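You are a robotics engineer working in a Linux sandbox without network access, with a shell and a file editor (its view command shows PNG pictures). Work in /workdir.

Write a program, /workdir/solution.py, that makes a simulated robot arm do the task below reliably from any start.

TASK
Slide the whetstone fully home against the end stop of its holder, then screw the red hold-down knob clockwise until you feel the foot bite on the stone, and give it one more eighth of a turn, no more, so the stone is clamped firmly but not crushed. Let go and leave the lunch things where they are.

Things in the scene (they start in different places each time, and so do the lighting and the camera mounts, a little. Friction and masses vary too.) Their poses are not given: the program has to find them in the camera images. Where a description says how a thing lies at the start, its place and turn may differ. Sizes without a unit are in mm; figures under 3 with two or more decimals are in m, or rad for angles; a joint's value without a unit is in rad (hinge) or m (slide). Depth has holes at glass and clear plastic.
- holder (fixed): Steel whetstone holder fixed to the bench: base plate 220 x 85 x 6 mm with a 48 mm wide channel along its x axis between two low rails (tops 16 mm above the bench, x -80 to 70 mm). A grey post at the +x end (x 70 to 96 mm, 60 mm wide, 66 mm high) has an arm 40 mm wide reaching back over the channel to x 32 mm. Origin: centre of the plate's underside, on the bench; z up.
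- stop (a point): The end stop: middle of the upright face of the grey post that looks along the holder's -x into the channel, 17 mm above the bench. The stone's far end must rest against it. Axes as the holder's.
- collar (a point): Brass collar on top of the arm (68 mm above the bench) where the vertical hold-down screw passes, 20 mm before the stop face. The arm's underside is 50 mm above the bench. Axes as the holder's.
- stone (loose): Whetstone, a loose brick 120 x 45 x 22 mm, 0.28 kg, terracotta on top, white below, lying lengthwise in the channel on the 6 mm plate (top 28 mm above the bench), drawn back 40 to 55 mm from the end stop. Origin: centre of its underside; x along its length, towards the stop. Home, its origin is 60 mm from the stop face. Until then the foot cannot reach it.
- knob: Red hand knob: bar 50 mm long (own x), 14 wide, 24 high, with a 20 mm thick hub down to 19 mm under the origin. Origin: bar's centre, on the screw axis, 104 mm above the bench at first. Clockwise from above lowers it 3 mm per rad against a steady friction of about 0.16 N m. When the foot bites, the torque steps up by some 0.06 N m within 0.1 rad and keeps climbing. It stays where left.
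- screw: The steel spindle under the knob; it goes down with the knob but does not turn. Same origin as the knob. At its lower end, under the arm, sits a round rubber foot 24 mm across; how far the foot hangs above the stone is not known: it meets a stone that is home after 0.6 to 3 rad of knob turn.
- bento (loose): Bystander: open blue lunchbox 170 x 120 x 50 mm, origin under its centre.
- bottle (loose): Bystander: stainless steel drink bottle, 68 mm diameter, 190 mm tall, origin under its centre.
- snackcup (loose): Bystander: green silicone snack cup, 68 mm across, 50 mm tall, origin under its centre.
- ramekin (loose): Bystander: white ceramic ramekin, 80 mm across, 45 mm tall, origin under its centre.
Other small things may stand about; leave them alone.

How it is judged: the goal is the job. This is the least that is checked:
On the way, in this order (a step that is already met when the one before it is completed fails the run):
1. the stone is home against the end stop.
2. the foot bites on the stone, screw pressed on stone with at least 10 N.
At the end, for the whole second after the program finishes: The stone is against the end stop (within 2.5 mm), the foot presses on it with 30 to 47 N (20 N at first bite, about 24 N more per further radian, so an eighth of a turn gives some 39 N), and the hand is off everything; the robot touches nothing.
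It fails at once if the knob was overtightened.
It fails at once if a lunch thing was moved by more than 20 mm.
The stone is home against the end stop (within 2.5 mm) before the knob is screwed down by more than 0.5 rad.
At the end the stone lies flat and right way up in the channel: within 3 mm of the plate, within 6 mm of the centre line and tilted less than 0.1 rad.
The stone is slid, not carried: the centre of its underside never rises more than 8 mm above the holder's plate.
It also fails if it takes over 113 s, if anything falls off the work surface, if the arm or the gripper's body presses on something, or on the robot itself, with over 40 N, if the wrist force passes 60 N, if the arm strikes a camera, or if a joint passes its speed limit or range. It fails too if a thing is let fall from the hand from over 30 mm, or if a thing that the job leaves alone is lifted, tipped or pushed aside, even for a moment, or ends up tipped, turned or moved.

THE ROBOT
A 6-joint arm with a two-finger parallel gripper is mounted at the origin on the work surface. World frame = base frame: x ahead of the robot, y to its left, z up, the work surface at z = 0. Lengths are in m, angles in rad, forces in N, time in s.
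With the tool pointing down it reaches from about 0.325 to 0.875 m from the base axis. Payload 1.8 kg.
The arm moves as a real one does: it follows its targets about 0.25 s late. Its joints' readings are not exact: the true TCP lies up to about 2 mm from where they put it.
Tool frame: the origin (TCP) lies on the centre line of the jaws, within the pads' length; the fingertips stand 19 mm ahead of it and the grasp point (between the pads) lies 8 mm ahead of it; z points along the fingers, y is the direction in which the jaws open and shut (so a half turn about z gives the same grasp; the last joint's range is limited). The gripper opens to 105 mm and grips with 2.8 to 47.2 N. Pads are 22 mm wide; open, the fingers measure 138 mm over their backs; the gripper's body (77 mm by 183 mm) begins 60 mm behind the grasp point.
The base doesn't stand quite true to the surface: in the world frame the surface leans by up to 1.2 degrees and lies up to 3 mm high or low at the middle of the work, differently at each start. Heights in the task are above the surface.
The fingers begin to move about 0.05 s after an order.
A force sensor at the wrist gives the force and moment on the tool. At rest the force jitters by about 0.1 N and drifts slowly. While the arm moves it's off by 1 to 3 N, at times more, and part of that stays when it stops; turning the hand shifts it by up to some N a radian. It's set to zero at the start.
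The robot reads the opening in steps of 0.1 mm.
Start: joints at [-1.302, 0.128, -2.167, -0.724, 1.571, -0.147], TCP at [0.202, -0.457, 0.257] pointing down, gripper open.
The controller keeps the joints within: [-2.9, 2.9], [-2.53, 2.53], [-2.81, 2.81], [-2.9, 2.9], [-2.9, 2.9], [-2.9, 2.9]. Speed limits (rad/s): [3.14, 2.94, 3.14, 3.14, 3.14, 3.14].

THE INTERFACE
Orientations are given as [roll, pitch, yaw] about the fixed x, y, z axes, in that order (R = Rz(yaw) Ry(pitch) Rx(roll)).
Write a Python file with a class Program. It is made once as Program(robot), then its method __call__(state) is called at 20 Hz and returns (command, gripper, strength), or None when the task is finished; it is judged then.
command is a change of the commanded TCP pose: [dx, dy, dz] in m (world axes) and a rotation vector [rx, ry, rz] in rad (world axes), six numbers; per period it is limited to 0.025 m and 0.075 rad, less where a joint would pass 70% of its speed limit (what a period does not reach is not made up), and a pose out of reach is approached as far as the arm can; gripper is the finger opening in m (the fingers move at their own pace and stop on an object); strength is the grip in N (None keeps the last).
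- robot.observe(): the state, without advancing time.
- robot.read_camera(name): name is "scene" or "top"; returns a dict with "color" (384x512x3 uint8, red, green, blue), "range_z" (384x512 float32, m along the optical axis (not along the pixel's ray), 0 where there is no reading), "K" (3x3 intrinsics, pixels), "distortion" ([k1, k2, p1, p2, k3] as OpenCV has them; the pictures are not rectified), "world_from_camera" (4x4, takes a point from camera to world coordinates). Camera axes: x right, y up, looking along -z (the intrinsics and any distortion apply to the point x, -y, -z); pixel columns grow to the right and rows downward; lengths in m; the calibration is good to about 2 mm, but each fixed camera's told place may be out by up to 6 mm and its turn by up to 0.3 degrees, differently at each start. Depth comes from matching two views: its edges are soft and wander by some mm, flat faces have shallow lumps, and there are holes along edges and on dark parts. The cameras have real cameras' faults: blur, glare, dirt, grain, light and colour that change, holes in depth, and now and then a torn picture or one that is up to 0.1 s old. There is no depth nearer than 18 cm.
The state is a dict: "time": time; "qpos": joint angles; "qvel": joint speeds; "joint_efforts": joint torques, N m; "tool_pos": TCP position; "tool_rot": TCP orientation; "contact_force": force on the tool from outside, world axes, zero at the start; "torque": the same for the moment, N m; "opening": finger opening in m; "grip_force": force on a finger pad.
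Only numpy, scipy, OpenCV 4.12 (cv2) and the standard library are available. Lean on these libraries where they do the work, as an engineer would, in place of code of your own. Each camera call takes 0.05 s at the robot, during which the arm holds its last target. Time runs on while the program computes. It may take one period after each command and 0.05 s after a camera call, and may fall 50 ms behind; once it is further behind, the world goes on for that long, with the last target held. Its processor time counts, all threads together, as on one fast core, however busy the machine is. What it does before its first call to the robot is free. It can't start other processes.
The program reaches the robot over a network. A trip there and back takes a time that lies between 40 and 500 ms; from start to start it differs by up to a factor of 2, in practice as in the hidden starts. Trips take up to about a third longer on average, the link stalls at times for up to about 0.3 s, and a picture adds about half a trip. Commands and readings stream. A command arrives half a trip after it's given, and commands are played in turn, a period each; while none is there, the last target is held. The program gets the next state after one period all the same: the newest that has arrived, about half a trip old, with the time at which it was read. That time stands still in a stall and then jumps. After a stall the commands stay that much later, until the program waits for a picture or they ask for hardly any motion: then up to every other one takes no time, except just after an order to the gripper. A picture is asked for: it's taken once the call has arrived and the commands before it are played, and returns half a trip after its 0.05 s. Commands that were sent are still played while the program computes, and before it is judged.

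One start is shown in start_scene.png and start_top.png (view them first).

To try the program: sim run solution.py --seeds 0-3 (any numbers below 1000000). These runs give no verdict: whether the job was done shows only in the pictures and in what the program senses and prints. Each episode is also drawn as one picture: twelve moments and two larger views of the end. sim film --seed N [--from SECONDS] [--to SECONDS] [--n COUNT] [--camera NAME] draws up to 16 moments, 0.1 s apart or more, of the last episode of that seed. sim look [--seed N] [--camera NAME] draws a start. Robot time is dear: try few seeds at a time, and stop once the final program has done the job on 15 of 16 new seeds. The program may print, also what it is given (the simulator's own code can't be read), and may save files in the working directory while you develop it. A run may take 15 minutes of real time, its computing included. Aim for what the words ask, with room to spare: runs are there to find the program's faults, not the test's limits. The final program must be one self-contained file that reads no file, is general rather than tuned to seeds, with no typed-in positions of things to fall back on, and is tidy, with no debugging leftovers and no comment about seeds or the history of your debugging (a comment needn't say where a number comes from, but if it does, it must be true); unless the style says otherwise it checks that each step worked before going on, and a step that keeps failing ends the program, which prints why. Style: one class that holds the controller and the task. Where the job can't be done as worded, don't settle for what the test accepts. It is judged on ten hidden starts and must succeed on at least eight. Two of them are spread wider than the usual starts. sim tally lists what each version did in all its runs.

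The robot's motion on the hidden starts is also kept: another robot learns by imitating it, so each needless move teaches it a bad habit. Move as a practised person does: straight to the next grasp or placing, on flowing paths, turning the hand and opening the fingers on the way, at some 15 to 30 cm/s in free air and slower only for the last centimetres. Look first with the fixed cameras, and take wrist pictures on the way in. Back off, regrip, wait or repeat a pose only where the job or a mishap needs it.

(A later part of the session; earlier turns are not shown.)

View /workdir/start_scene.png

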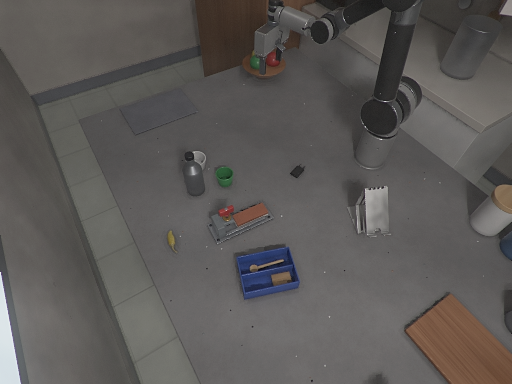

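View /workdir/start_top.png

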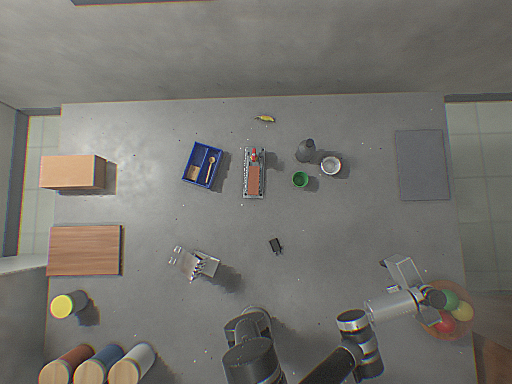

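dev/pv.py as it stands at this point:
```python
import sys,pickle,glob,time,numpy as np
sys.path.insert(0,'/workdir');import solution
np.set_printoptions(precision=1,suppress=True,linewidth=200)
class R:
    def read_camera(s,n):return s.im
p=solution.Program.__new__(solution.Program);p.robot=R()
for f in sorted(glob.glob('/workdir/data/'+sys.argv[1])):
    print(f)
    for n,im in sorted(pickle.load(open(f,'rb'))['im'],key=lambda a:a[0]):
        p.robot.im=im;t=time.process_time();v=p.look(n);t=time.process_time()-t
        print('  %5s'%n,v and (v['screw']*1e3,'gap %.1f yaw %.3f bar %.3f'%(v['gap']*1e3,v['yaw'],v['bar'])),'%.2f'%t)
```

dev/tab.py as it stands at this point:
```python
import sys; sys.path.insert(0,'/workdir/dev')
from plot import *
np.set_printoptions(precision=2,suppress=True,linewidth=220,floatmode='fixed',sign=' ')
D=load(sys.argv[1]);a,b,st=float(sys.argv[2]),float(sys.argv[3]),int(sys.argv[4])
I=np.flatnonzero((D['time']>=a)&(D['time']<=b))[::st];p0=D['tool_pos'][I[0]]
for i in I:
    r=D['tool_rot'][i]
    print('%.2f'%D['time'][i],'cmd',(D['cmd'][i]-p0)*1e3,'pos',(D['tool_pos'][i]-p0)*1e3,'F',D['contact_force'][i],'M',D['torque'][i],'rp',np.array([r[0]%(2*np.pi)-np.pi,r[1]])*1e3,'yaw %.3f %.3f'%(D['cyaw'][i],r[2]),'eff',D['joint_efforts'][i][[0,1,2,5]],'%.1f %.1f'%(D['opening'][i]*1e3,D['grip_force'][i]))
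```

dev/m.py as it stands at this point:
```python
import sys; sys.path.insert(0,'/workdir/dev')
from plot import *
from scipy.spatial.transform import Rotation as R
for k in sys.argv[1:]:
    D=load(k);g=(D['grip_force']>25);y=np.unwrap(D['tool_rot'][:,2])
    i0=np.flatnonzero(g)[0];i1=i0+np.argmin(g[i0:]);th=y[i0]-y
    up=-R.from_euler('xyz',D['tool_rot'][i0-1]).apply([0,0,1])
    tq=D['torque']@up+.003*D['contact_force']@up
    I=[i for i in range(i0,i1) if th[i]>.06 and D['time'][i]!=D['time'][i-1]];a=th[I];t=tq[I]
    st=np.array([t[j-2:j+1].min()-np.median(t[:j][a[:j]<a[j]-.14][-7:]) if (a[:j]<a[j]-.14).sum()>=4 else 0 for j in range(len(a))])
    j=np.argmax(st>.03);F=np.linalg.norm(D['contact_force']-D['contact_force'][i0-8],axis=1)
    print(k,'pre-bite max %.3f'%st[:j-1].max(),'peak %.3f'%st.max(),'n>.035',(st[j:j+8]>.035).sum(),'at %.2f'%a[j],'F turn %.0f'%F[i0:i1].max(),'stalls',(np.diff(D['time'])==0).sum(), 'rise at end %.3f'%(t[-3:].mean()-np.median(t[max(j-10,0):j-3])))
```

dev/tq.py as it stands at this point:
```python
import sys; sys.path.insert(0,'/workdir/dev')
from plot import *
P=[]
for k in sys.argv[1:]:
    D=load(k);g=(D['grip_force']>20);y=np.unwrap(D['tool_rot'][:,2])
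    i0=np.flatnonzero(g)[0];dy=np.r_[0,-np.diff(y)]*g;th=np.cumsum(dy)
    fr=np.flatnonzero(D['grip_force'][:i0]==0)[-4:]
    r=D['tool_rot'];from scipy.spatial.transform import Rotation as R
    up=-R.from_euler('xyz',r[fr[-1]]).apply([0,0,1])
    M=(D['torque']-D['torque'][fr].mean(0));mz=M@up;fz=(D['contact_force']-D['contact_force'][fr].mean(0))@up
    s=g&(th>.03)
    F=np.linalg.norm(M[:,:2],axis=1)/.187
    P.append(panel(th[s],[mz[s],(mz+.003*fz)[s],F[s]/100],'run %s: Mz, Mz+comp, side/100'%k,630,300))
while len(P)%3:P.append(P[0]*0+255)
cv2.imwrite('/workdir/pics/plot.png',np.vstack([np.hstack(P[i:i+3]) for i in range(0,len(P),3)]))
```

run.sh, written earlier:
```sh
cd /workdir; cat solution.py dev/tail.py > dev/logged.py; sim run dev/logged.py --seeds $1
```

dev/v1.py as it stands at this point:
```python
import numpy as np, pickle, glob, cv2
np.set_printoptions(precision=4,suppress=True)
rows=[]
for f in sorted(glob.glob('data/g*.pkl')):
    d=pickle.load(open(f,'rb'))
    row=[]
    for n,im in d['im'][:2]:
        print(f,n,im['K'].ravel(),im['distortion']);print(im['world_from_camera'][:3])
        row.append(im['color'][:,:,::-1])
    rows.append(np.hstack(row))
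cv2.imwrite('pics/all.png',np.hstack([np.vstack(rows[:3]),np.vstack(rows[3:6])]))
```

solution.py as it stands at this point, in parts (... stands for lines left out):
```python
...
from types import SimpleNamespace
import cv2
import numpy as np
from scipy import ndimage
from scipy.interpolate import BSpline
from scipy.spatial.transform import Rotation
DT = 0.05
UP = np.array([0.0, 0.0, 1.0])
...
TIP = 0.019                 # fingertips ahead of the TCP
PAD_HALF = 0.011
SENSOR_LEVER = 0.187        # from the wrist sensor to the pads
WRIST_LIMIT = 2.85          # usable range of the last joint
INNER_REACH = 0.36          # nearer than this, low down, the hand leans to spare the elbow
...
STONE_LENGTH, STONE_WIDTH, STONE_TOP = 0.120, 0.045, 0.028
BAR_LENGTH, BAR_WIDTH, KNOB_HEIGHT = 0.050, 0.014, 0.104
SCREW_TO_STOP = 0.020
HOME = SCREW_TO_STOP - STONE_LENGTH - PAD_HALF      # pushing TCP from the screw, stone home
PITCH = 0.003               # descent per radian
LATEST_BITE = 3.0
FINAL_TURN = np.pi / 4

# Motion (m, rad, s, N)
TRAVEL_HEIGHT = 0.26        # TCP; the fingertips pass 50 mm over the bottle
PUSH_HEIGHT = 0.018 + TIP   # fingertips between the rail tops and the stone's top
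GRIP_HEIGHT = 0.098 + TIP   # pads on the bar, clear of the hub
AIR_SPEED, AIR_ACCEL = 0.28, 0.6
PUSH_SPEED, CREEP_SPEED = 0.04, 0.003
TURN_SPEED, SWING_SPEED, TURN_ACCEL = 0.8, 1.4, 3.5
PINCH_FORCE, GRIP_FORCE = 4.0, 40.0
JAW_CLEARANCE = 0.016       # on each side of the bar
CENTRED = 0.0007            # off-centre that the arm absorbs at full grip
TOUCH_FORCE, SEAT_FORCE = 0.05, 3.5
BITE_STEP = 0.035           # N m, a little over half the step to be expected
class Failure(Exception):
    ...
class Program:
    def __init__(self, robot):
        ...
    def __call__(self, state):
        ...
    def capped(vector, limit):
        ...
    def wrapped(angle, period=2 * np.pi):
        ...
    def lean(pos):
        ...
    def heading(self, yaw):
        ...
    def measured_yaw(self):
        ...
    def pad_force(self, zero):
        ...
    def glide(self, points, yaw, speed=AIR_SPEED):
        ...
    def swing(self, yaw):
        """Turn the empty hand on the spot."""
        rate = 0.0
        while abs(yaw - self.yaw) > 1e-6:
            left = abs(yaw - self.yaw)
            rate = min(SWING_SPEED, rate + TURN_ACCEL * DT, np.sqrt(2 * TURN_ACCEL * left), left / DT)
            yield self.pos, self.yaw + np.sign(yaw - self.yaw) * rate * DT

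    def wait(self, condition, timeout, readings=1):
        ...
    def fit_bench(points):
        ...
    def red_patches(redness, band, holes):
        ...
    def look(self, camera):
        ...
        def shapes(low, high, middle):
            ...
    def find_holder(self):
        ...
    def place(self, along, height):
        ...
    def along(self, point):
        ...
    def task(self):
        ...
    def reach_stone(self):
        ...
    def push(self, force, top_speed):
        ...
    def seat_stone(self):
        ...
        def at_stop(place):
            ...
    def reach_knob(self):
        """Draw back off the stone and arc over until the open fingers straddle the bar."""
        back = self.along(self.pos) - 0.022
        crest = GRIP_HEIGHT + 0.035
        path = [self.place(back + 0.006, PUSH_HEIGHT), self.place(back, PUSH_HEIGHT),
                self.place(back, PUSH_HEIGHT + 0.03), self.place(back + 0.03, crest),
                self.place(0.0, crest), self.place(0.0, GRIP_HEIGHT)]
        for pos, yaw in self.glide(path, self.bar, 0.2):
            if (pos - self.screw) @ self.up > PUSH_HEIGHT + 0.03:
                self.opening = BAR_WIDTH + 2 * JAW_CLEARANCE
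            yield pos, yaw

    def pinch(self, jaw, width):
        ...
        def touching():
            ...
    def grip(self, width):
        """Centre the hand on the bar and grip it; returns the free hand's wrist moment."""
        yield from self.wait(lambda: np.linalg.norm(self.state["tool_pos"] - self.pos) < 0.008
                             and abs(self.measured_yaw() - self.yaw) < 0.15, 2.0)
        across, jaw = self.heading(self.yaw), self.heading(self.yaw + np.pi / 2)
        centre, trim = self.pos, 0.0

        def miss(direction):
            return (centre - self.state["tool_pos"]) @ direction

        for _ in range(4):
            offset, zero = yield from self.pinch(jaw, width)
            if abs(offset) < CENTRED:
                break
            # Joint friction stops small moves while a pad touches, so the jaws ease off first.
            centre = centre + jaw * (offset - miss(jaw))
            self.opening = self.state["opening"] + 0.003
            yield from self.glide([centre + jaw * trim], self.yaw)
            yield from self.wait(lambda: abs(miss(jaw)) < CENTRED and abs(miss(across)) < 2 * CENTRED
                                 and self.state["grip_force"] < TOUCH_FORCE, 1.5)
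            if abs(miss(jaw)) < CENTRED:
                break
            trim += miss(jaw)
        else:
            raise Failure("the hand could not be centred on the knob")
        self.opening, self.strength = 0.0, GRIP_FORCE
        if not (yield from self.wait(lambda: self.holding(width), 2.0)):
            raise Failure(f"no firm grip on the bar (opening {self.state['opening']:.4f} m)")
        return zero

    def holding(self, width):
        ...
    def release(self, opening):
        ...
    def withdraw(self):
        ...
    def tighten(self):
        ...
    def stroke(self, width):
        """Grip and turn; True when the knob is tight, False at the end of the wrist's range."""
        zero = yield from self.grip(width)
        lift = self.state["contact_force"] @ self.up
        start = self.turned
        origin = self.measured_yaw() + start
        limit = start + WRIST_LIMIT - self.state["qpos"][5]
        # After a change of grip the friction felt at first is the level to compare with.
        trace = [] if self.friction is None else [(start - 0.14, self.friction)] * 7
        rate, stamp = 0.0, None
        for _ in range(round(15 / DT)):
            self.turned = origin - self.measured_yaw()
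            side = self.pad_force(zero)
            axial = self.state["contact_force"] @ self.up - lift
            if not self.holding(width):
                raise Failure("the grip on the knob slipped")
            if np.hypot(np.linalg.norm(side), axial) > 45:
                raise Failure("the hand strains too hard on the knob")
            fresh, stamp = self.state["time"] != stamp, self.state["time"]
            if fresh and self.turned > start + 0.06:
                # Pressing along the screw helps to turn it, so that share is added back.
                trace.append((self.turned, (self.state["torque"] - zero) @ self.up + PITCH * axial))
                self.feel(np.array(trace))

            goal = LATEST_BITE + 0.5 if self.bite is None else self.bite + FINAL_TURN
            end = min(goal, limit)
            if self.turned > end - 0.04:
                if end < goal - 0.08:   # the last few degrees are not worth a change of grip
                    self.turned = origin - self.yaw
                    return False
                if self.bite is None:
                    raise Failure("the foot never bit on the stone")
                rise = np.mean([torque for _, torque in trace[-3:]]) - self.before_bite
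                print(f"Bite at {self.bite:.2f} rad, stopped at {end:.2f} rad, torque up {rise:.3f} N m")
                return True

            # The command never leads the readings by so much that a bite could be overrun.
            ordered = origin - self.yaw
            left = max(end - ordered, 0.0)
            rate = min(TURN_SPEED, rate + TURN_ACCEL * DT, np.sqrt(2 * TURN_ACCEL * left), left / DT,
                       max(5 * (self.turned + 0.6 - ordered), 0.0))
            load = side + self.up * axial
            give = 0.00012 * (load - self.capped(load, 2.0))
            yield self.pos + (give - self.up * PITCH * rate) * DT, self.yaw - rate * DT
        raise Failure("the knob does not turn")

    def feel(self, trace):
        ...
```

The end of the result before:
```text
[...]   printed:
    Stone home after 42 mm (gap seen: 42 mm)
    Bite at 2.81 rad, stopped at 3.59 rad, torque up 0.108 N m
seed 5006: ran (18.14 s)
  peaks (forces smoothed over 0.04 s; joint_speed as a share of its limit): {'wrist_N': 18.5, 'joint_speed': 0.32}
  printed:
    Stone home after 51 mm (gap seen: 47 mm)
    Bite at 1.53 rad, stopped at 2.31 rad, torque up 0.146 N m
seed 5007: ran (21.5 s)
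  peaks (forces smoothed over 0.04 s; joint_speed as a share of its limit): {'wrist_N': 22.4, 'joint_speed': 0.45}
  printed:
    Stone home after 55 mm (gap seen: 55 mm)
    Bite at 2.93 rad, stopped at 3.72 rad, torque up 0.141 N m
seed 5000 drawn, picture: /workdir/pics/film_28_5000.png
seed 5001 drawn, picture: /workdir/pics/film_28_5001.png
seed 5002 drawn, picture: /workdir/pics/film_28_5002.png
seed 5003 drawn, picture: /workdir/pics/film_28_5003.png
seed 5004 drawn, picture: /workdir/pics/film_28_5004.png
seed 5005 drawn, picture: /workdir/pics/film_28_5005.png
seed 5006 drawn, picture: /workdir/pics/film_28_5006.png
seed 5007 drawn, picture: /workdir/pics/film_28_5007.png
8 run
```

```bash
cd /workdir; sh dev/run.sh 5002; python3 dev/pv.py 'r20*'; python3 dev/tab.py 20 7 15 2
```

```text
seed 5002: ran (15.67 s)
  peaks (forces smoothed over 0.04 s; joint_speed as a share of its limit): {'wrist_N': 50.86, 'joint_speed': 0.27}
  printed:
    Stone home after 51 mm (gap seen: 49 mm)
    Stopped: the hand strains too hard on the knob
    /workdir/data/r20_22541.pkl
seed 5002 drawn, picture: /workdir/pics/film_29_5002.png
1 run
/workdir/data/r20_22541.pkl
  scene (array([647.1, 164.4,   5.6]), 'gap 51.5 yaw -0.271 bar -0.188') 0.04
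    top (array([650.3, 165.5,  11.2]), 'gap 49.5 yaw -0.269 bar -0.242') 0.04
7.02 cmd [ 1.22  0.18 -0.82] pos [ 0.00  0.00  0.00] F [-0.75 -2.56 -0.71] M [ 0.03  0.10 -0.02] rp [13.50 -2.58] yaw -0.269 -0.269 eff [-12.02 -12.06  14.74  -0.68] 0.5 0.3
7.12 cmd [ 1.51  0.10 -0.82] pos [ 0.35 -0.12  0.02] F [-0.60 -2.95 -0.59] M [ 0.02  0.09 -0.03] rp [13.50 -2.67] yaw -0.269 -0.269 eff [-11.96 -12.06  14.75  -0.69] 0.5 0.2
7.22 cmd [ 1.80  0.02 -0.82] pos [ 0.66 -0.20  0.03] F [-0.53 -2.79 -0.60] M [ 0.02  0.10 -0.02] rp [13.54 -2.69] yaw -0.269 -0.269 eff [-11.97 -12.06  14.77  -0.67] 0.5 0.2
7.32 cmd [ 2.09 -0.06 -0.82] pos [ 0.93 -0.26  0.03] F [-0.69 -2.84 -0.47] M [ 0.02  0.10 -0.02] rp [13.53 -2.67] yaw -0.269 -0.269 eff [-12.00 -12.07  14.77  -0.67] 0.5 0.3
7.42 cmd [ 2.38 -0.14 -0.82] pos [ 1.25 -0.32  0.05] F [-0.56 -2.91 -0.44] M [ 0.01  0.10 -0.02] rp [13.56 -2.73] yaw -0.269 -0.269 eff [-11.99 -12.09  14.79  -0.68] 0.5 0.2
7.52 cmd [ 2.67 -0.22 -0.82] pos [ 1.56 -0.41  0.06] F [-0.72 -2.90 -0.57] M [ 0.01  0.10 -0.02] rp [13.56 -2.79] yaw -0.269 -0.269 eff [-11.99 -12.10  14.81  -0.69] 0.5 0.2
7.62 cmd [ 2.96 -0.30 -0.82] pos [ 1.82 -0.47  0.04] F [-0.97 -2.88 -0.54] M [ 0.02  0.10 -0.03] rp [13.57 -2.72] yaw -0.269 -0.269 eff [-11.97 -12.13  14.83  -0.67] 0.5 0.2
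7.72 cmd [ 3.25 -0.38 -0.82] pos [ 2.08 -0.55  0.02] F [-0.77 -2.63 -0.53] M [ 0.02  0.10 -0.02] rp [13.53 -2.66] yaw -0.269 -0.269 eff [-11.98 -12.13  14.81  -0.68] 0.5 0.2
7.82 cmd [ 3.54 -0.46 -0.82] pos [ 2.39 -0.61  0.04] F [-0.80 -2.67 -0.45] M [ 0.02  0.10 -0.02] rp [13.57 -2.73] yaw -0.269 -0.269 eff [-11.99 -12.13  14.84  -0.67] 0.5 0.2
7.92 cmd [ 3.82 -0.54 -0.82] pos [ 2.70 -0.70  0.06] F [-0.78 -2.59 -0.55] M [ 0.02  0.10 -0.03] rp [13.56 -2.77] yaw -0.269 -0.269 eff [-11.98 -12.14  14.83  -0.68] 0.5 0.2
8.02 cmd [ 4.11 -0.62 -0.81] pos [ 2.97 -0.78  0.04] F [-0.94 -2.60 -0.50] M [ 0.02  0.10 -0.03] rp [13.52 -2.76] yaw -0.269 -0.269 eff [-11.99 -12.16  14.85  -0.67] 0.5 0.2
8.12 cmd [ 4.40 -0.70 -0.81] pos [ 3.26 -0.88  0.04] F [-0.73 -2.70 -0.65] M [ 0.00  0.10 -0.01] rp [13.50 -2.74] yaw -0.269 -0.269 eff [-11.98 -12.17  14.85  -0.68] 0.5 0.2
8.22 cmd [ 4.69 -0.78 -0.81] pos [ 3.56 -0.95  0.05] F [-0.89 -2.75 -0.85] M [ 0.02  0.09 -0.02] rp [13.53 -2.76] yaw -0.269 -0.269 eff [-11.98 -12.19  14.86  -0.68] 0.5 0.2
8.32 cmd [ 4.98 -0.86 -0.81] pos [ 3.85 -1.03  0.06] F [-1.26 -2.64 -0.64] M [ 0.03  0.20 -0.01] rp [13.56 -2.72] yaw -0.269 -0.269 eff [-12.00 -12.18  14.88  -0.68] 0.5 0.5
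8.42 cmd [ 4.32 -0.67 -0.81] pos [ 3.89 -1.04 -0.03] F [-4.09 -2.75  2.37] M [ 0.05  0.70  0.01] rp [13.42 -2.37] yaw -0.269 -0.269 eff [-12.75 -11.52  15.79  -0.66] 0.5 1.9
8.52 cmd [-1.34  0.88 -0.80] pos [ 3.96 -1.02 -0.03] F [-7.43 -2.78  5.31] M [ 0.05  1.29 -0.00] rp [13.35 -2.09] yaw -0.268 -0.268 eff [-13.32 -10.79  16.66  -0.66] 0.5 3.5
8.62 cmd [-12.60   3.96   0.85] pos [ 4.00 -1.00 -0.06] F [-10.11  -2.94   7.87] M [ 0.02  1.76 -0.01] rp [13.27 -1.82] yaw -0.267 -0.268 eff [-13.83 -10.23  17.35  -0.66] 0.5 4.8
8.72 cmd [-15.21   4.43  17.87] pos [ 4.01 -0.98 -0.07] F [-11.50  -2.87   9.36] M [ 0.01  2.02 -0.00] rp [13.21 -1.65] yaw -0.265 -0.268 eff [-13.20 -10.81  16.62  -0.67] 0.5 5.4
8.82 cmd [-11.65   3.17  37.43] pos [ 4.00 -0.96 -0.08] F [-11.44  -2.96   9.45] M [ 0.01  2.01 -0.01] rp [13.24 -1.59] yaw -0.264 -0.268 eff [ -7.19 -16.91   5.64  -0.27] 0.5 5.4
8.92 cmd [-5.87  1.30 56.40] pos [ 2.48 -1.40 -0.72] F [ 1.06 -2.13 -0.20] M [ 0.04 -0.06 -0.04] rp [12.33 -0.48] yaw -0.261 -0.269 eff [  7.06 -43.37  -6.64   0.73] 0.5 0.0
9.02 cmd [ 2.98 -1.39 74.02] pos [-6.04 -2.63 -1.68] F [-0.93 -3.52 -1.85] M [-0.05  0.05 -0.03] rp [ 8.06  7.53] yaw -0.259 -0.274 eff [ 13.65 -83.88  -0.51   0.69] 0.5 0.0
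9.12 cmd [15.59 -5.08 88.93] pos [-9.07 -1.22 10.46] F [-0.69 -3.16 -0.70] M [ 0.01  0.04 -0.03] rp [ 11.26   1.59] yaw -0.256 -0.271 eff [  9.08 -67.07   0.81   0.63] 10.9 0.0
9.22 cmd [31.61 -9.65 99.77] pos [-8.02 -0.74 27.96] F [ 0.09 -2.53 -0.66] M [-0.01 -0.00 -0.03] rp [12.83 -1.43] yaw -0.254 -0.271 eff [  4.40 -50.11   7.13  -0.35] 28.9 0.0
9.32 cmd [ 48.73 -14.46 106.00] pos [-8.06 -0.79 44.15] F [-1.00 -2.88 -0.28] M [-0.04  0.06 -0.03] rp [ 10.35   3.24] yaw -0.251 -0.266 eff [ -8.33 -41.97  20.54  -0.71] 43.3 0.0
9.42 cmd [ 64.78 -18.92 108.66] pos [-1.80 -0.18 61.51] F [-0.16 -2.26  0.43] M [ 0.01  0.03 -0.03] rp [ 10.82   2.33] yaw -0.249 -0.259 eff [-15.94 -35.03  19.98  -0.72] 45.7 0.0
9.52 cmd [ 79.13 -22.87 108.51] pos [ 9.16 -2.31 77.42] F [ 0.21 -3.37  0.54] M [-0.01  0.02 -0.03] rp [ 11.76   0.33] yaw -0.247 -0.255 eff [-14.62 -28.54  20.75  -0.71] 46.0 0.0
9.62 cmd [ 91.30 -26.18 105.80] pos [23.19 -6.02 89.98] F [-0.81 -2.10 -0.17] M [-0.02  0.02 -0.03] rp [12.35 -1.01] yaw -0.245 -0.252 eff [-13.69 -26.77  20.92  -0.73] 46.0 0.0
9.72 cmd [100.63 -28.68 100.79] pos [ 38.68 -10.37  99.05] F [-0.17 -3.13  0.49] M [-0.02  0.01 -0.03] rp [12.75 -2.05] yaw -0.244 -0.250 eff [-12.83 -11.68  21.55  -0.72] 46.0 0.0
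9.82 cmd [106.56 -30.22  94.35] pos [ 55.23 -14.58 108.07] F [ 0.31 -2.67  1.40] M [-0.02 -0.01 -0.02] rp [15.65 -8.76] yaw -0.243 -0.248 eff [-12.48   5.20  20.38  -0.73] 46.0 0.0
9.92 cmd [109.41 -30.92  88.09] pos [ 70.05 -18.64 111.00] F [ 0.49 -2.54  0.89] M [-0.02 -0.01 -0.04] rp [ 16.23 -10.53] yaw -0.242 -0.246 eff [-12.05  -1.02  20.27  -0.69] 46.0 0.0
10.02 cmd [110.43 -31.13  83.23] pos [ 82.56 -22.24 109.31] F [ 0.11 -3.46 -0.60] M [-0.03 -0.00 -0.04] rp [15.53 -9.35] yaw -0.242 -0.244 eff [-11.64  -7.08  20.04  -0.70] 46.0 0.0
10.12 cmd [110.63 -31.14  80.68] pos [ 92.80 -25.16 105.26] F [-0.78 -3.46  0.08] M [-0.03 -0.01 -0.03] rp [15.02 -8.32] yaw -0.242 -0.243 eff [-11.90  -8.36  20.04  -0.70] 46.0 0.0
10.22 cmd [110.68 -31.14  79.25] pos [100.63 -27.72  99.27] F [-0.20 -2.92  0.37] M [-0.02 -0.02 -0.03] rp [14.16 -6.52] yaw -0.242 -0.242 eff [-11.38 -12.72  19.02  -0.70] 46.0 0.0
10.32 cmd [110.68 -31.14  79.25] pos [104.74 -29.80  91.48] F [ 0.51 -3.57  0.52] M [-0.02 -0.02 -0.03] rp [11.77 -0.57] yaw -0.242 -0.242 eff [-11.07 -17.71  19.16  -0.68] 46.0 0.0
10.42 cmd [110.68 -31.14  79.25] pos [106.23 -31.10  84.56] F [-0.36 -3.25 -0.47] M [-0.03  0.01 -0.03] rp [ 9.16  5.97] yaw -0.242 -0.242 eff [-11.23 -20.27  19.91  -0.67] 46.0 0.0
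10.52 cmd [110.68 -31.14  79.25] pos [108.34 -31.53  81.95] F [ 0.10 -3.12  0.02] M [-0.03 -0.01 -0.04] rp [ 10.41   2.70] yaw -0.242 -0.242 eff [-11.49 -18.61  19.54  -0.68] 46.0 0.0
10.62 cmd [110.68 -31.14  79.25] pos [109.60 -31.67  80.96] F [-0.22 -2.84  0.09] M [-0.03 -0.00 -0.04] rp [11.55 -0.11] yaw -0.242 -0.242 eff [-11.68 -16.84  19.55  -0.67] 46.0 0.0
10.72 cmd [110.68 -31.14  79.25] pos [110.24 -31.70  80.67] F [-0.14 -2.90  0.08] M [-0.02  0.00 -0.03] rp [12.22 -1.86] yaw -0.242 -0.242 eff [-11.74 -15.33  19.52  -0.70] 35.6 0.0
10.82 cmd [110.68 -31.14  79.25] pos [110.51 -32.11  80.52] F [-5.50 -8.99  4.43] M [-1.17  0.84 -0.13] rp [11.72 -2.82] yaw -0.242 -0.243 eff [ -9.87 -14.18  19.71  -0.69] 20.0 3.5
10.92 cmd [110.52 -31.76  79.24] pos [110.65 -32.76  80.43] F [-8.22 -9.30  4.07] M [-1.22  1.47 -0.16] rp [11.67 -2.65] yaw -0.242 -0.244 eff [ -8.61 -13.04  19.80  -0.71] 18.8 4.1
11.02 cmd [109.93 -34.18  79.20] pos [110.67 -32.90  80.36] F [-8.05 -9.25  4.47] M [-1.23  1.43 -0.16] rp [11.65 -2.56] yaw -0.242 -0.244 eff [ -8.91 -13.18  19.82  -0.72] 18.6 4.1
11.12 cmd [109.72 -35.00  79.19] pos [110.66 -32.90  80.35] F [-8.30 -9.12  4.71] M [-1.22  1.47 -0.16] rp [11.66 -2.51] yaw -0.242 -0.244 eff [ -9.04 -12.97  19.85  -0.72] 18.6 4.1
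11.22 cmd [109.72 -35.00  79.19] pos [110.84 -32.67  80.50] F [-0.42 -2.52 -0.12] M [ 0.01  0.01 -0.03] rp [12.52 -3.11] yaw -0.242 -0.244 eff [ -9.70 -12.95  19.16  -0.81] 21.4 0.0
11.32 cmd [109.72 -35.00  79.19] pos [111.23 -32.65  80.91] F [-0.31 -2.66  0.08] M [-0.01  0.01 -0.03] rp [13.22 -4.92] yaw -0.242 -0.242 eff [-13.71 -15.14  15.58  -0.69] 21.7 0.0
11.42 cmd [109.72 -35.00  79.19] pos [111.67 -33.16  81.25] F [-0.27 -3.36 -0.12] M [-0.02  0.00 -0.04] rp [14.56 -5.97] yaw -0.242 -0.241 eff [-12.24 -17.77  10.91  -0.68] 21.8 0.0
11.52 cmd [109.72 -35.00  79.19] pos [112.14 -34.28  81.42] F [-0.16 -3.04 -0.14] M [-0.03 -0.00 -0.04] rp [14.88 -6.84] yaw -0.242 -0.242 eff [-11.40 -19.88   6.57  -0.69] 21.8 0.0
11.62 cmd [109.72 -35.00  79.19] pos [112.38 -34.88  81.51] F [-0.52 -2.92  0.09] M [-0.02  0.01 -0.03] rp [15.09 -7.29] yaw -0.242 -0.242 eff [-11.53 -21.89   2.46  -0.68] 21.8 0.0
11.72 cmd [109.72 -35.00  79.19] pos [112.04 -35.14  81.18] F [-0.50 -3.11 -0.19] M [-0.03 -0.01 -0.04] rp [14.82 -6.72] yaw -0.242 -0.242 eff [-11.67 -23.85   2.16  -0.68] 21.8 0.0
11.82 cmd [109.72 -35.00  79.19] pos [110.91 -35.34  80.15] F [-0.33 -2.71 -0.10] M [-0.02  0.01 -0.03] rp [13.91 -4.37] yaw -0.242 -0.242 eff [-11.77 -25.83   2.85  -0.68] 21.8 0.0
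11.92 cmd [109.72 -35.00  79.19] pos [110.35 -35.44  79.63] F [-0.10 -3.11 -0.16] M [-0.02  0.00 -0.03] rp [13.44 -3.15] yaw -0.242 -0.242 eff [-11.78 -27.83   2.67  -0.68] 21.8 0.0
12.02 cmd [109.72 -35.00  79.19] pos [110.07 -35.51  79.39] F [-0.23 -3.07 -0.03] M [-0.02  0.01 -0.03] rp [13.19 -2.59] yaw -0.242 -0.242 eff [-11.78 -29.85   2.64  -0.68] 21.8 0.0
12.12 cmd [109.74 -35.00  79.17] pos [109.92 -35.15  79.30] F [ 3.73 -2.12 -2.76] M [-0.01 -0.81 -0.15] rp [14.70 -1.90] yaw -0.251 -0.242 eff [-11.81 -31.87   2.32  -0.69] 13.8 39.8
12.22 cmd [109.75 -34.99  79.04] pos [109.95 -35.14  79.32] F [ 2.71 -1.51 -2.32] M [ 0.23 -0.57 -0.13] rp [14.85 -1.96] yaw -0.295 -0.242 eff [-11.79 -33.94   1.93  -0.69] 13.8 39.8
12.32 cmd [109.77 -34.98  78.81] pos [109.95 -35.18  79.29] F [ 2.79 -1.64 -2.33] M [ 0.23 -0.56 -0.14] rp [14.80 -1.95] yaw -0.370 -0.242 eff [-11.79 -35.99   1.51  -0.68] 13.8 39.8
12.42 cmd [109.78 -34.97  78.58] pos [109.95 -35.16  79.32] F [ 2.85 -1.58 -2.47] M [ 0.22 -0.57 -0.14] rp [14.82 -2.02] yaw -0.450 -0.242 eff [-11.81 -37.96   1.15  -0.02] 13.8 39.8
12.52 cmd [109.80 -34.96  78.34] pos [109.95 -35.16  79.32] F [ 3.27 -1.60 -2.95] M [ 0.21 -0.63  0.14] rp [14.81 -1.84] yaw -0.530 -0.253 eff [-11.82 -39.42   0.82   0.97] 13.8 39.7
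12.62 cmd [109.84 -34.95  78.07] pos [109.90 -35.13  79.23] F [ 5.57 -0.72 -6.79] M [ 0.32 -1.11  0.15] rp [14.84 -1.13] yaw -0.610 -0.289 eff [-11.75 -38.89   0.80   1.03] 13.8 39.7
12.72 cmd [109.92 -34.92  77.76] pos [109.84 -35.15  79.12] F [  8.73   0.13 -11.78] M [ 0.48 -1.70  0.17] rp [14.85 -0.04] yaw -0.690 -0.346 eff [-11.66 -37.50   0.90   1.09] 13.8 39.8
12.82 cmd [110.09 -34.87  77.39] pos [109.74 -35.16  78.97] F [ 17.29   2.15 -16.96] M [ 0.83 -3.22  0.18] rp [ 14.72   1.23] yaw -0.770 -0.415 eff [-11.57 -35.99   1.71   1.13] 13.8 39.9
12.92 cmd [110.32 -34.80  76.93] pos [109.66 -35.13  78.81] F [ 21.98   4.31 -24.83] M [ 1.07 -4.13  0.21] rp [ 14.46   2.62] yaw -0.850 -0.490 eff [-11.46 -34.27   1.88   1.18] 13.8 39.9
13.02 cmd [110.61 -34.71  76.37] pos [109.58 -35.11  78.65] F [ 26.22   6.06 -32.44] M [ 1.32 -4.99  0.24] rp [ 14.09   4.09] yaw -0.930 -0.568 eff [-11.36 -32.16   2.21   1.20] 13.8 40.0
13.12 cmd [109.50 -35.06  76.06] pos [109.50 -35.06  78.51] F [ 31.45   8.76 -39.56] M [ 1.61 -5.85  0.26] rp [ 13.61   5.47] yaw -0.970 -0.647 eff [-11.23 -29.46   2.84   1.23] 13.8 40.0
13.22 cmd [109.50 -35.06  76.06] pos [109.56 -35.10  78.21] F [ 30.20   7.99 -32.96] M [ 1.65 -5.69  0.24] rp [ 12.96   6.65] yaw -0.970 -0.727 eff [-11.09 -30.26   3.80   1.21] 13.8 40.0
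13.32 cmd [109.50 -35.06  76.06] pos [109.60 -35.11  77.99] F [ 28.95   8.68 -31.42] M [ 1.67 -5.45  0.23] rp [ 12.49   7.63] yaw -0.970 -0.807 eff [-10.92 -27.98   5.09   1.21] 13.8 40.0
13.42 cmd [109.48 -35.10  78.83] pos [109.77 -35.17  78.36] F [-0.46 -1.52 -0.25] M [-0.04  0.00 -0.02] rp [ 12.68   7.69] yaw -0.970 -0.882 eff [-11.10 -25.79   3.93   0.79] 24.2 0.0
13.52 cmd [109.45 -35.21  87.13] pos [109.94 -35.15  78.54] F [-0.74 -1.29 -0.09] M [-0.02  0.01 -0.01] rp [ 13.01   7.81] yaw -0.970 -0.927 eff [-11.29 -26.60   1.87   0.73] 40.9 0.0
13.62 cmd [109.40 -35.36  98.15] pos [110.25 -35.09  78.88] F [-0.93 -0.34  0.22] M [-0.02  0.01 -0.01] rp [ 14.27   7.36] yaw -0.970 -0.950 eff [-11.17 -24.04   0.95   0.71] 45.2 0.0
13.72 cmd [109.36 -35.48 107.37] pos [110.28 -35.14  78.89] F [-0.49 -0.19  0.39] M [ 0.03  0.01 -0.01] rp [ 14.25   7.34] yaw -0.970 -0.961 eff [-11.09 -31.04   0.75   0.70] 45.7 0.0
13.82 cmd [109.33 -35.58 114.75] pos [110.30 -35.35  79.04] F [-0.72 -0.52 -0.13] M [-0.02  0.01 -0.01] rp [ 13.80   6.30] yaw -0.970 -0.966 eff [-11.17 -60.16   2.59   0.67] 45.8 0.0
13.92 cmd [109.30 -35.65 120.29] pos [108.68 -35.65  81.75] F [-0.19 -0.68 -0.83] M [-0.00 -0.00 -0.01] rp [ 7.73  8.96] yaw -0.970 -0.968 eff [-11.47 -64.83   7.66   0.69] 45.8 0.0
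14.02 cmd [109.29 -35.70 123.98] pos [107.24 -35.88  90.39] F [-1.36 -0.79 -0.52] M [-0.00  0.00  0.00] rp [ 5.34  9.84] yaw -0.970 -0.969 eff [-11.86 -52.37  15.97   0.67] 45.8 0.0
14.12 cmd [109.28 -35.72 125.82] pos [106.34 -36.03 100.45] F [-1.45 -1.24 -0.64] M [-0.01  0.03 -0.01] rp [ 5.49  9.60] yaw -0.970 -0.969 eff [-12.38 -44.39  21.74   0.69] 45.8 0.0
14.22 cmd [109.28 -35.73 126.06] pos [107.72 -35.89 110.41] F [-0.83 -0.38 -0.17] M [-0.01  0.00 -0.01] rp [ 9.21  7.58] yaw -0.970 -0.969 eff [-12.97 -42.85  19.94   0.69] 45.8 0.0
```

```bash
cd /workdir; python3 - <<'E'
s=open('solution.py').read()
def rep(a,b):
    global s
    assert a in s,a
    s=s.replace(a,b)
rep('''GRIP_HEIGHT = 0.098 + TIP   # pads on the bar, clear of the hub
''','''GRIP_HEIGHT = 0.103 + TIP   # pads on the bar's upper half, clear of the hub
SINK = 0.005                # a move before a grip goes down, so that joint friction is already
                            # taken up in the direction in which the hand will follow the screw
''')
rep('''        """Turn the empty hand on the spot."""
        rate = 0.0
''','''        """Turn the empty hand on the spot, sinking a little."""
        rate, slope = 0.0, SINK / 2 / abs(yaw - self.yaw)
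''')
rep("yield self.pos, self.yaw + np.sign(yaw - self.yaw) * rate * DT","yield self.pos - self.up * slope * rate * DT, self.yaw + np.sign(yaw - self.yaw) * rate * DT")
rep("centre, trim = self.pos, 0.0","centre, trim = self.pos - self.up * SINK, 0.0")
rep('''            if np.hypot(np.linalg.norm(side), axial) > 45:
''','''            if strain > 55:
''')
rep('''            side = self.pad_force(zero)
            axial = self.state["contact_force"] @ self.up - lift
''','''            axial = self.state["contact_force"] @ self.up - lift
            load = self.pad_force(zero) + self.up * axial
            strain = np.linalg.norm(load)
''')
rep('''                       max(5 * (self.turned + 0.6 - ordered), 0.0))
            load = side + self.up * axial
''','''                       max(5 * (self.turned + 0.6 - ordered), 0.0))
            # The hand gives way to the knob, and turns more slowly while it is strained.
            rate = min(rate, TURN_SPEED * max((38 - strain) / 20, 0.15))
''')
rep("crest = GRIP_HEIGHT + 0.035","crest = GRIP_HEIGHT + 0.03")
open('solution.py','w').write(s)
E
sh dev/run.sh 5002,112,5007; python3 dev/m.py 21 22 23; python3 dev/tq.py 21 22 23
```

View /workdir/pics/plot.png

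```text
seed 5002: ran (22.07 s)
  peaks (forces smoothed over 0.04 s; joint_speed as a share of its limit): {'wrist_N': 14.72, 'joint_speed': 0.45}
  printed:
    Stone home after 51 mm (gap seen: 49 mm)
    Bite at 1.90 rad, stopped at 2.69 rad, torque up 0.112 N m
    /workdir/data/r23_22581.pkl
seed 112: ran (17.4 s)
  peaks (forces smoothed over 0.04 s; joint_speed as a share of its limit): {'wrist_N': 15.54, 'joint_speed': 0.29}
  printed:
    Stone home after 55 mm (gap seen: 54 mm)
    Bite at 0.71 rad, stopped at 1.49 rad, torque up 0.146 N m
    /workdir/data/r21_22580.pkl
seed 5007: ran (21.5 s)
  peaks (forces smoothed over 0.04 s; joint_speed as a share of its limit): {'wrist_N': 22.41, 'joint_speed': 0.45}
  printed:
    Stone home after 55 mm (gap seen: 55 mm)
    Bite at 2.93 rad, stopped at 3.72 rad, torque up 0.101 N m
    /workdir/data/r22_22582.pkl
seed 112 drawn, picture: /workdir/pics/film_32_112.png
seed 5002 drawn, picture: /workdir/pics/film_32_5002.png
seed 5007 drawn, picture: /workdir/pics/film_32_5007.png
3 run
21 pre-bite max 0.000 peak 0.090 n>.035 5 at 0.81 F turn 5 stalls 0 rise at end 0.148
22 pre-bite max 0.016 peak 0.068 n>.035 5 at 2.98 F turn 15 stalls 3 rise at end 0.070
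23 pre-bite max 0.008 peak 0.063 n>.035 5 at 2.00 F turn 13 stalls 4 rise at end 0.071
```

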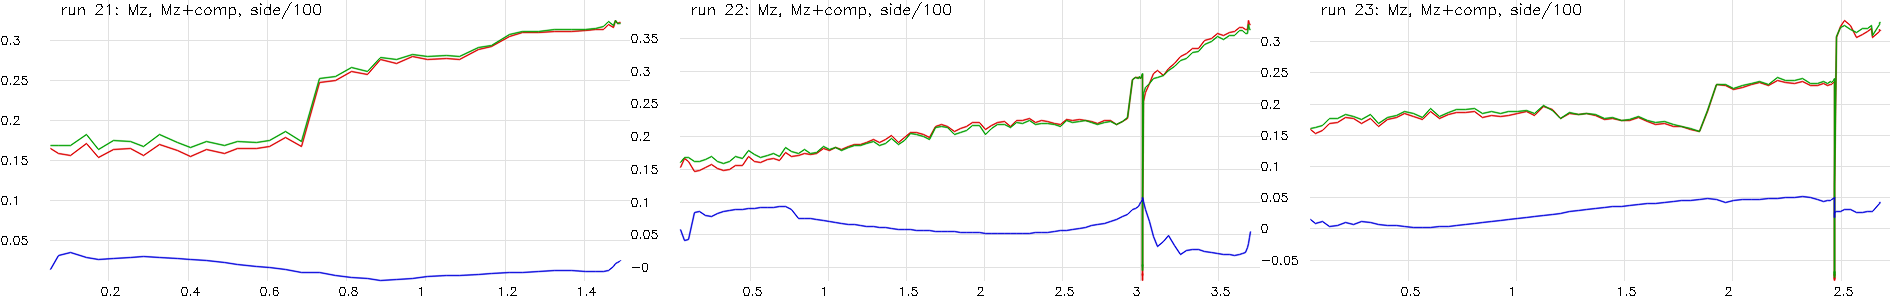

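```bash
cd /workdir; sim run solution.py --seeds 7000-7007 | grep -v drawn | sed 's/peaks (forces.*limit)//'
```

```text
seed 7000: ran (16.58 s)
  : {'wrist_N': 19.86, 'joint_speed': 0.28}
  printed:
    Stone home after 46 mm (gap seen: 47 mm)
    Bite at 0.84 rad, stopped at 1.62 rad, torque up 0.142 N m
seed 7001: ran (23.71 s)
  : {'wrist_N': 13.77, 'joint_speed': 0.45}
  printed:
    Stone home after 52 mm (gap seen: 53 mm)
    Bite at 2.63 rad, stopped at 3.41 rad, torque up 0.147 N m
seed 7002: ran (16.71 s)
  : {'wrist_N': 19.18, 'joint_speed': 0.26}
  printed:
    Stone home after 55 mm (gap seen: 54 mm)
    Bite at 0.92 rad, stopped at 1.70 rad, torque up 0.150 N m
seed 7003: ran (17.35 s)
  : {'wrist_N': 19.84, 'joint_speed': 0.26}
  printed:
    Stone home after 42 mm (gap seen: 40 mm)
    Bite at 1.67 rad, stopped at 2.45 rad, torque up 0.119 N m
seed 7004: ran (17.63 s)
  : {'wrist_N': 20.45, 'joint_speed': 0.29}
  printed:
    Stone home after 51 mm (gap seen: 49 mm)
    Bite at 1.55 rad, stopped at 2.34 rad, torque up 0.122 N m
seed 7005: ran (18.88 s)
  : {'wrist_N': 25.45, 'joint_speed': 0.31}
  printed:
    Stone home after 50 mm (gap seen: 50 mm)
    Bite at 1.46 rad, stopped at 2.24 rad, torque up 0.134 N m
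seed 7006: ran (17.92 s)
  : {'wrist_N': 17.35, 'joint_speed': 0.26}
  printed:
    Stone home after 55 mm (gap seen: 53 mm)
    Bite at 0.78 rad, stopped at 1.56 rad, torque up 0.144 N m
seed 7007: ran (21.77 s)
  : {'wrist_N': 20.89, 'joint_speed': 0.45}
  printed:
    Stone home after 52 mm (gap seen: 52 mm)
    Bite at 2.52 rad, stopped at 3.31 rad, torque up 0.147 N m
8 run
```

```bash
cd /workdir; sim run solution.py --seeds 7008-7015 | grep -v drawn | sed 's/peaks (forces.*limit)//'; sim tally; python3 - <<'E'
import cv2,glob,numpy as np
T=[]
for s in range(7000,7016):
    i=cv2.imread(glob.glob('pics/film_*_%d.png'%s)[0])[675:,600:]
    t=cv2.resize(i[120:360,170:410],(480,480),interpolation=cv2.INTER_CUBIC);cv2.putText(t,str(s),(5,20),0,.7,(0,255,255),2);T.append(t)
cv2.imwrite('pics/all.png',np.vstack([np.hstack(T[i:i+4]) for i in range(0,16,4)]))
E
```

View /workdir/pics/all.png

```text
seed 7008: ran (16.37 s)
  : {'wrist_N': 13.8, 'joint_speed': 0.41}
  printed:
    Stone home after 43 mm (gap seen: 43 mm)
    Bite at 0.83 rad, stopped at 1.61 rad, torque up 0.137 N m
seed 7009: ran (15.79 s)
  : {'wrist_N': 14.8, 'joint_speed': 0.42}
  printed:
    Stone home after 50 mm (gap seen: 50 mm)
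    Bite at 1.51 rad, stopped at 2.29 rad, torque up 0.169 N m
seed 7010: ran (17.32 s)
  : {'wrist_N': 11.95, 'joint_speed': 0.43}
  printed:
    Stone home after 43 mm (gap seen: 43 mm)
    Bite at 2.28 rad, stopped at 3.07 rad, torque up 0.158 N m
seed 7011: ran (17.62 s)
  : {'wrist_N': 23.77, 'joint_speed': 0.26}
  printed:
    Stone home after 42 mm (gap seen: 41 mm)
    Bite at 1.58 rad, stopped at 2.37 rad, torque up 0.129 N m
seed 7012: ran (22.29 s)
  : {'wrist_N': 32.26, 'joint_speed': 0.45}
  printed:
    Stone home after 52 mm (gap seen: 50 mm)
    Bite at 2.50 rad, stopped at 3.29 rad, torque up 0.173 N m
seed 7013: ran (20.69 s)
  : {'wrist_N': 17.98, 'joint_speed': 0.45}
  printed:
    Stone home after 53 mm (gap seen: 54 mm)
    Bite at 2.32 rad, stopped at 3.10 rad, torque up 0.099 N m
seed 7014: ran (17.27 s)
  : {'wrist_N': 21.62, 'joint_speed': 0.26}
  printed:
    Stone home after 53 mm (gap seen: 53 mm)
    Bite at 2.19 rad, stopped at 2.90 rad, torque up 0.125 N m
seed 7015: ran (17.27 s)
  : {'wrist_N': 18.09, 'joint_speed': 0.27}
  printed:
    Stone home after 48 mm (gap seen: 46 mm)
    Bite at 1.08 rad, stopped at 1.87 rad, torque up 0.106 N m
8 run
version 1, dev/grab.py: 6 runs, on seeds 0-5; peak wrist force 0 N, highest fall 0 mm, largest shift of a thing to be left alone 0 mm
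version 2, dev/logged.py: 1 runs, on seeds 1; peak wrist force 39 N, highest fall 2 mm, largest shift of a thing to be left alone 0 mm
version 3, dev/logged.py: 2 runs, on seeds 1-2; peak wrist force 59 N, highest fall 0 mm, largest shift of a thing to be left alone 0 mm
version 4, dev/logged.py: 4 runs, on seeds 2-3,102,130; peak wrist force 23 N, highest fall 0 mm, largest shift of a thing to be left alone 0 mm
version 5, dev/logged.py: 4 runs, on seeds 112,116,123,134; peak wrist force 28 N, highest fall 0 mm, largest shift of a thing to be left alone 0 mm
version 6, dev/forced.py: 1 runs, on seeds 102; peak wrist force 26 N, highest fall 0 mm, largest shift of a thing to be left alone 0 mm
version 7, dev/logged.py: 2 runs, on seeds 2,112; peak wrist force 23 N, highest fall 0 mm, largest shift of a thing to be left alone 0 mm
version 8, solution.py: 8 runs, on seeds 5000-5007; peak wrist force 51 N, highest fall 0 mm, largest shift of a thing to be left alone 0 mm
version 9, dev/logged.py: 1 runs, on seeds 5002; peak wrist force 51 N, highest fall 0 mm, largest shift of a thing to be left alone 0 mm
version 10, dev/logged.py: 3 runs, on seeds 112,5002,5007; peak wrist force 22 N, highest fall 0 mm, largest shift of a thing to be left alone 0 mm
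version 11, solution.py as it stands: 16 runs, on seeds 7000-7015; peak wrist force 32 N, highest fall 0 mm, largest shift of a thing to be left alone 0 mm
```

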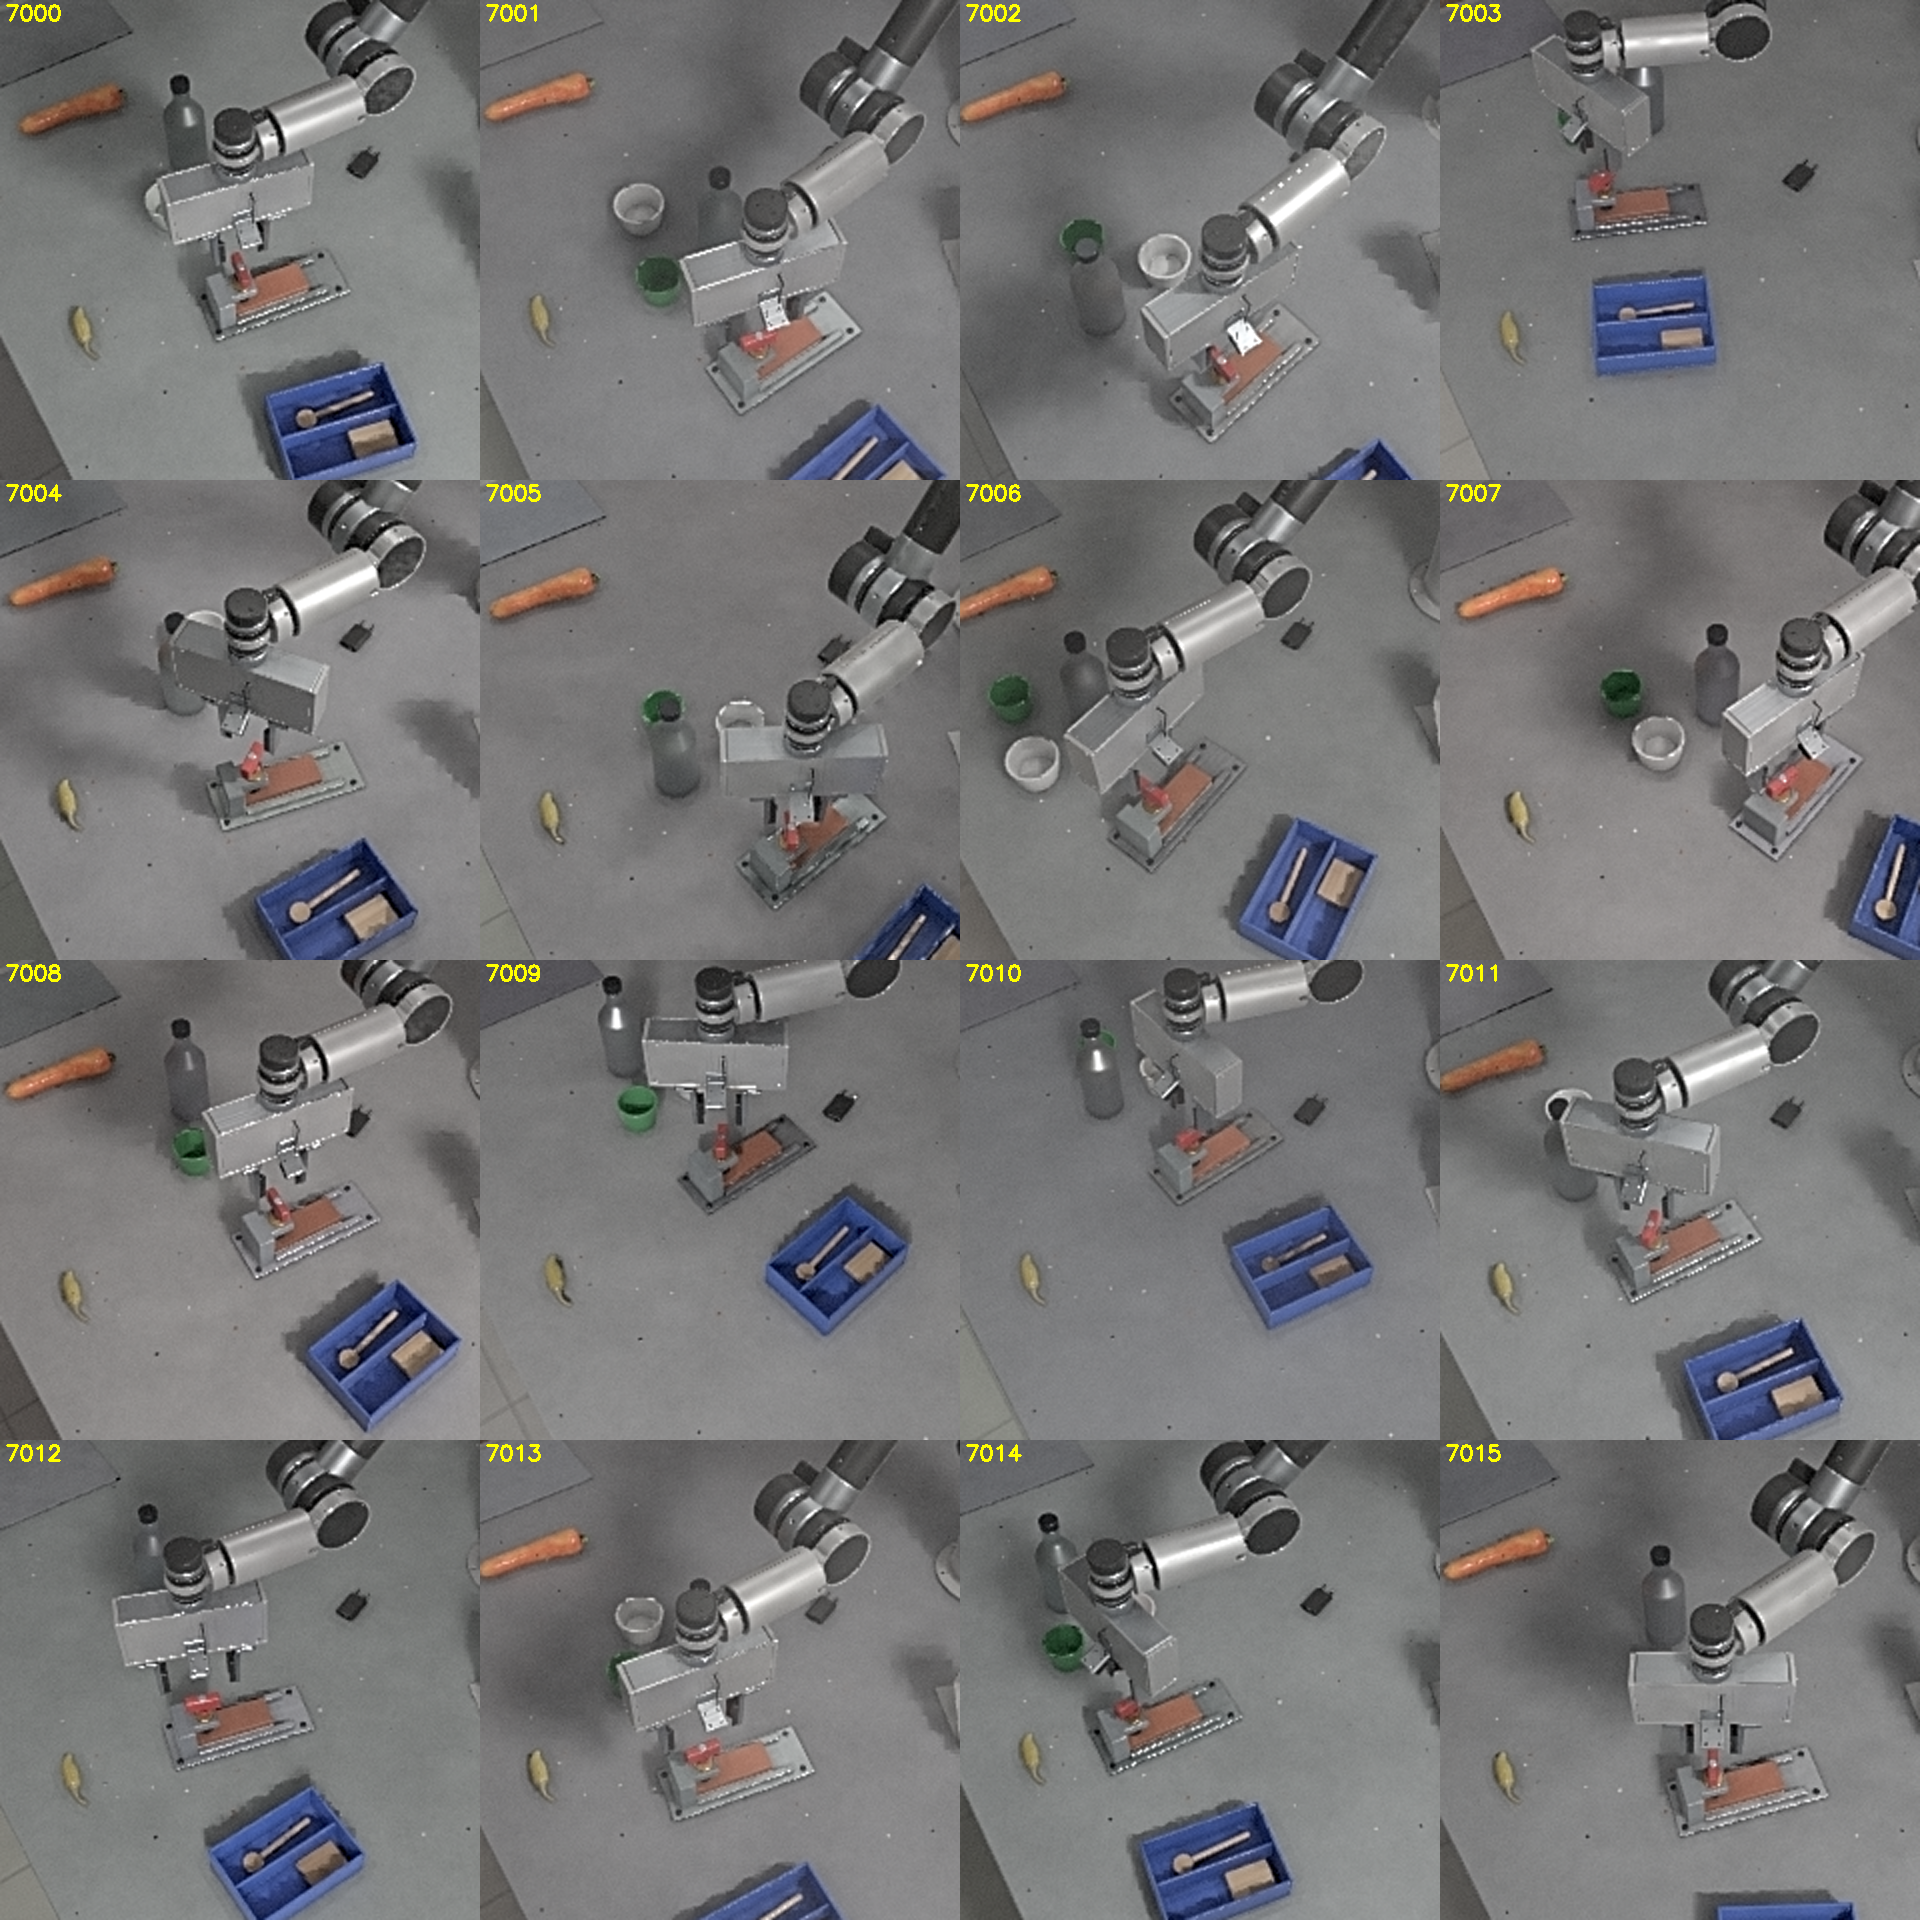

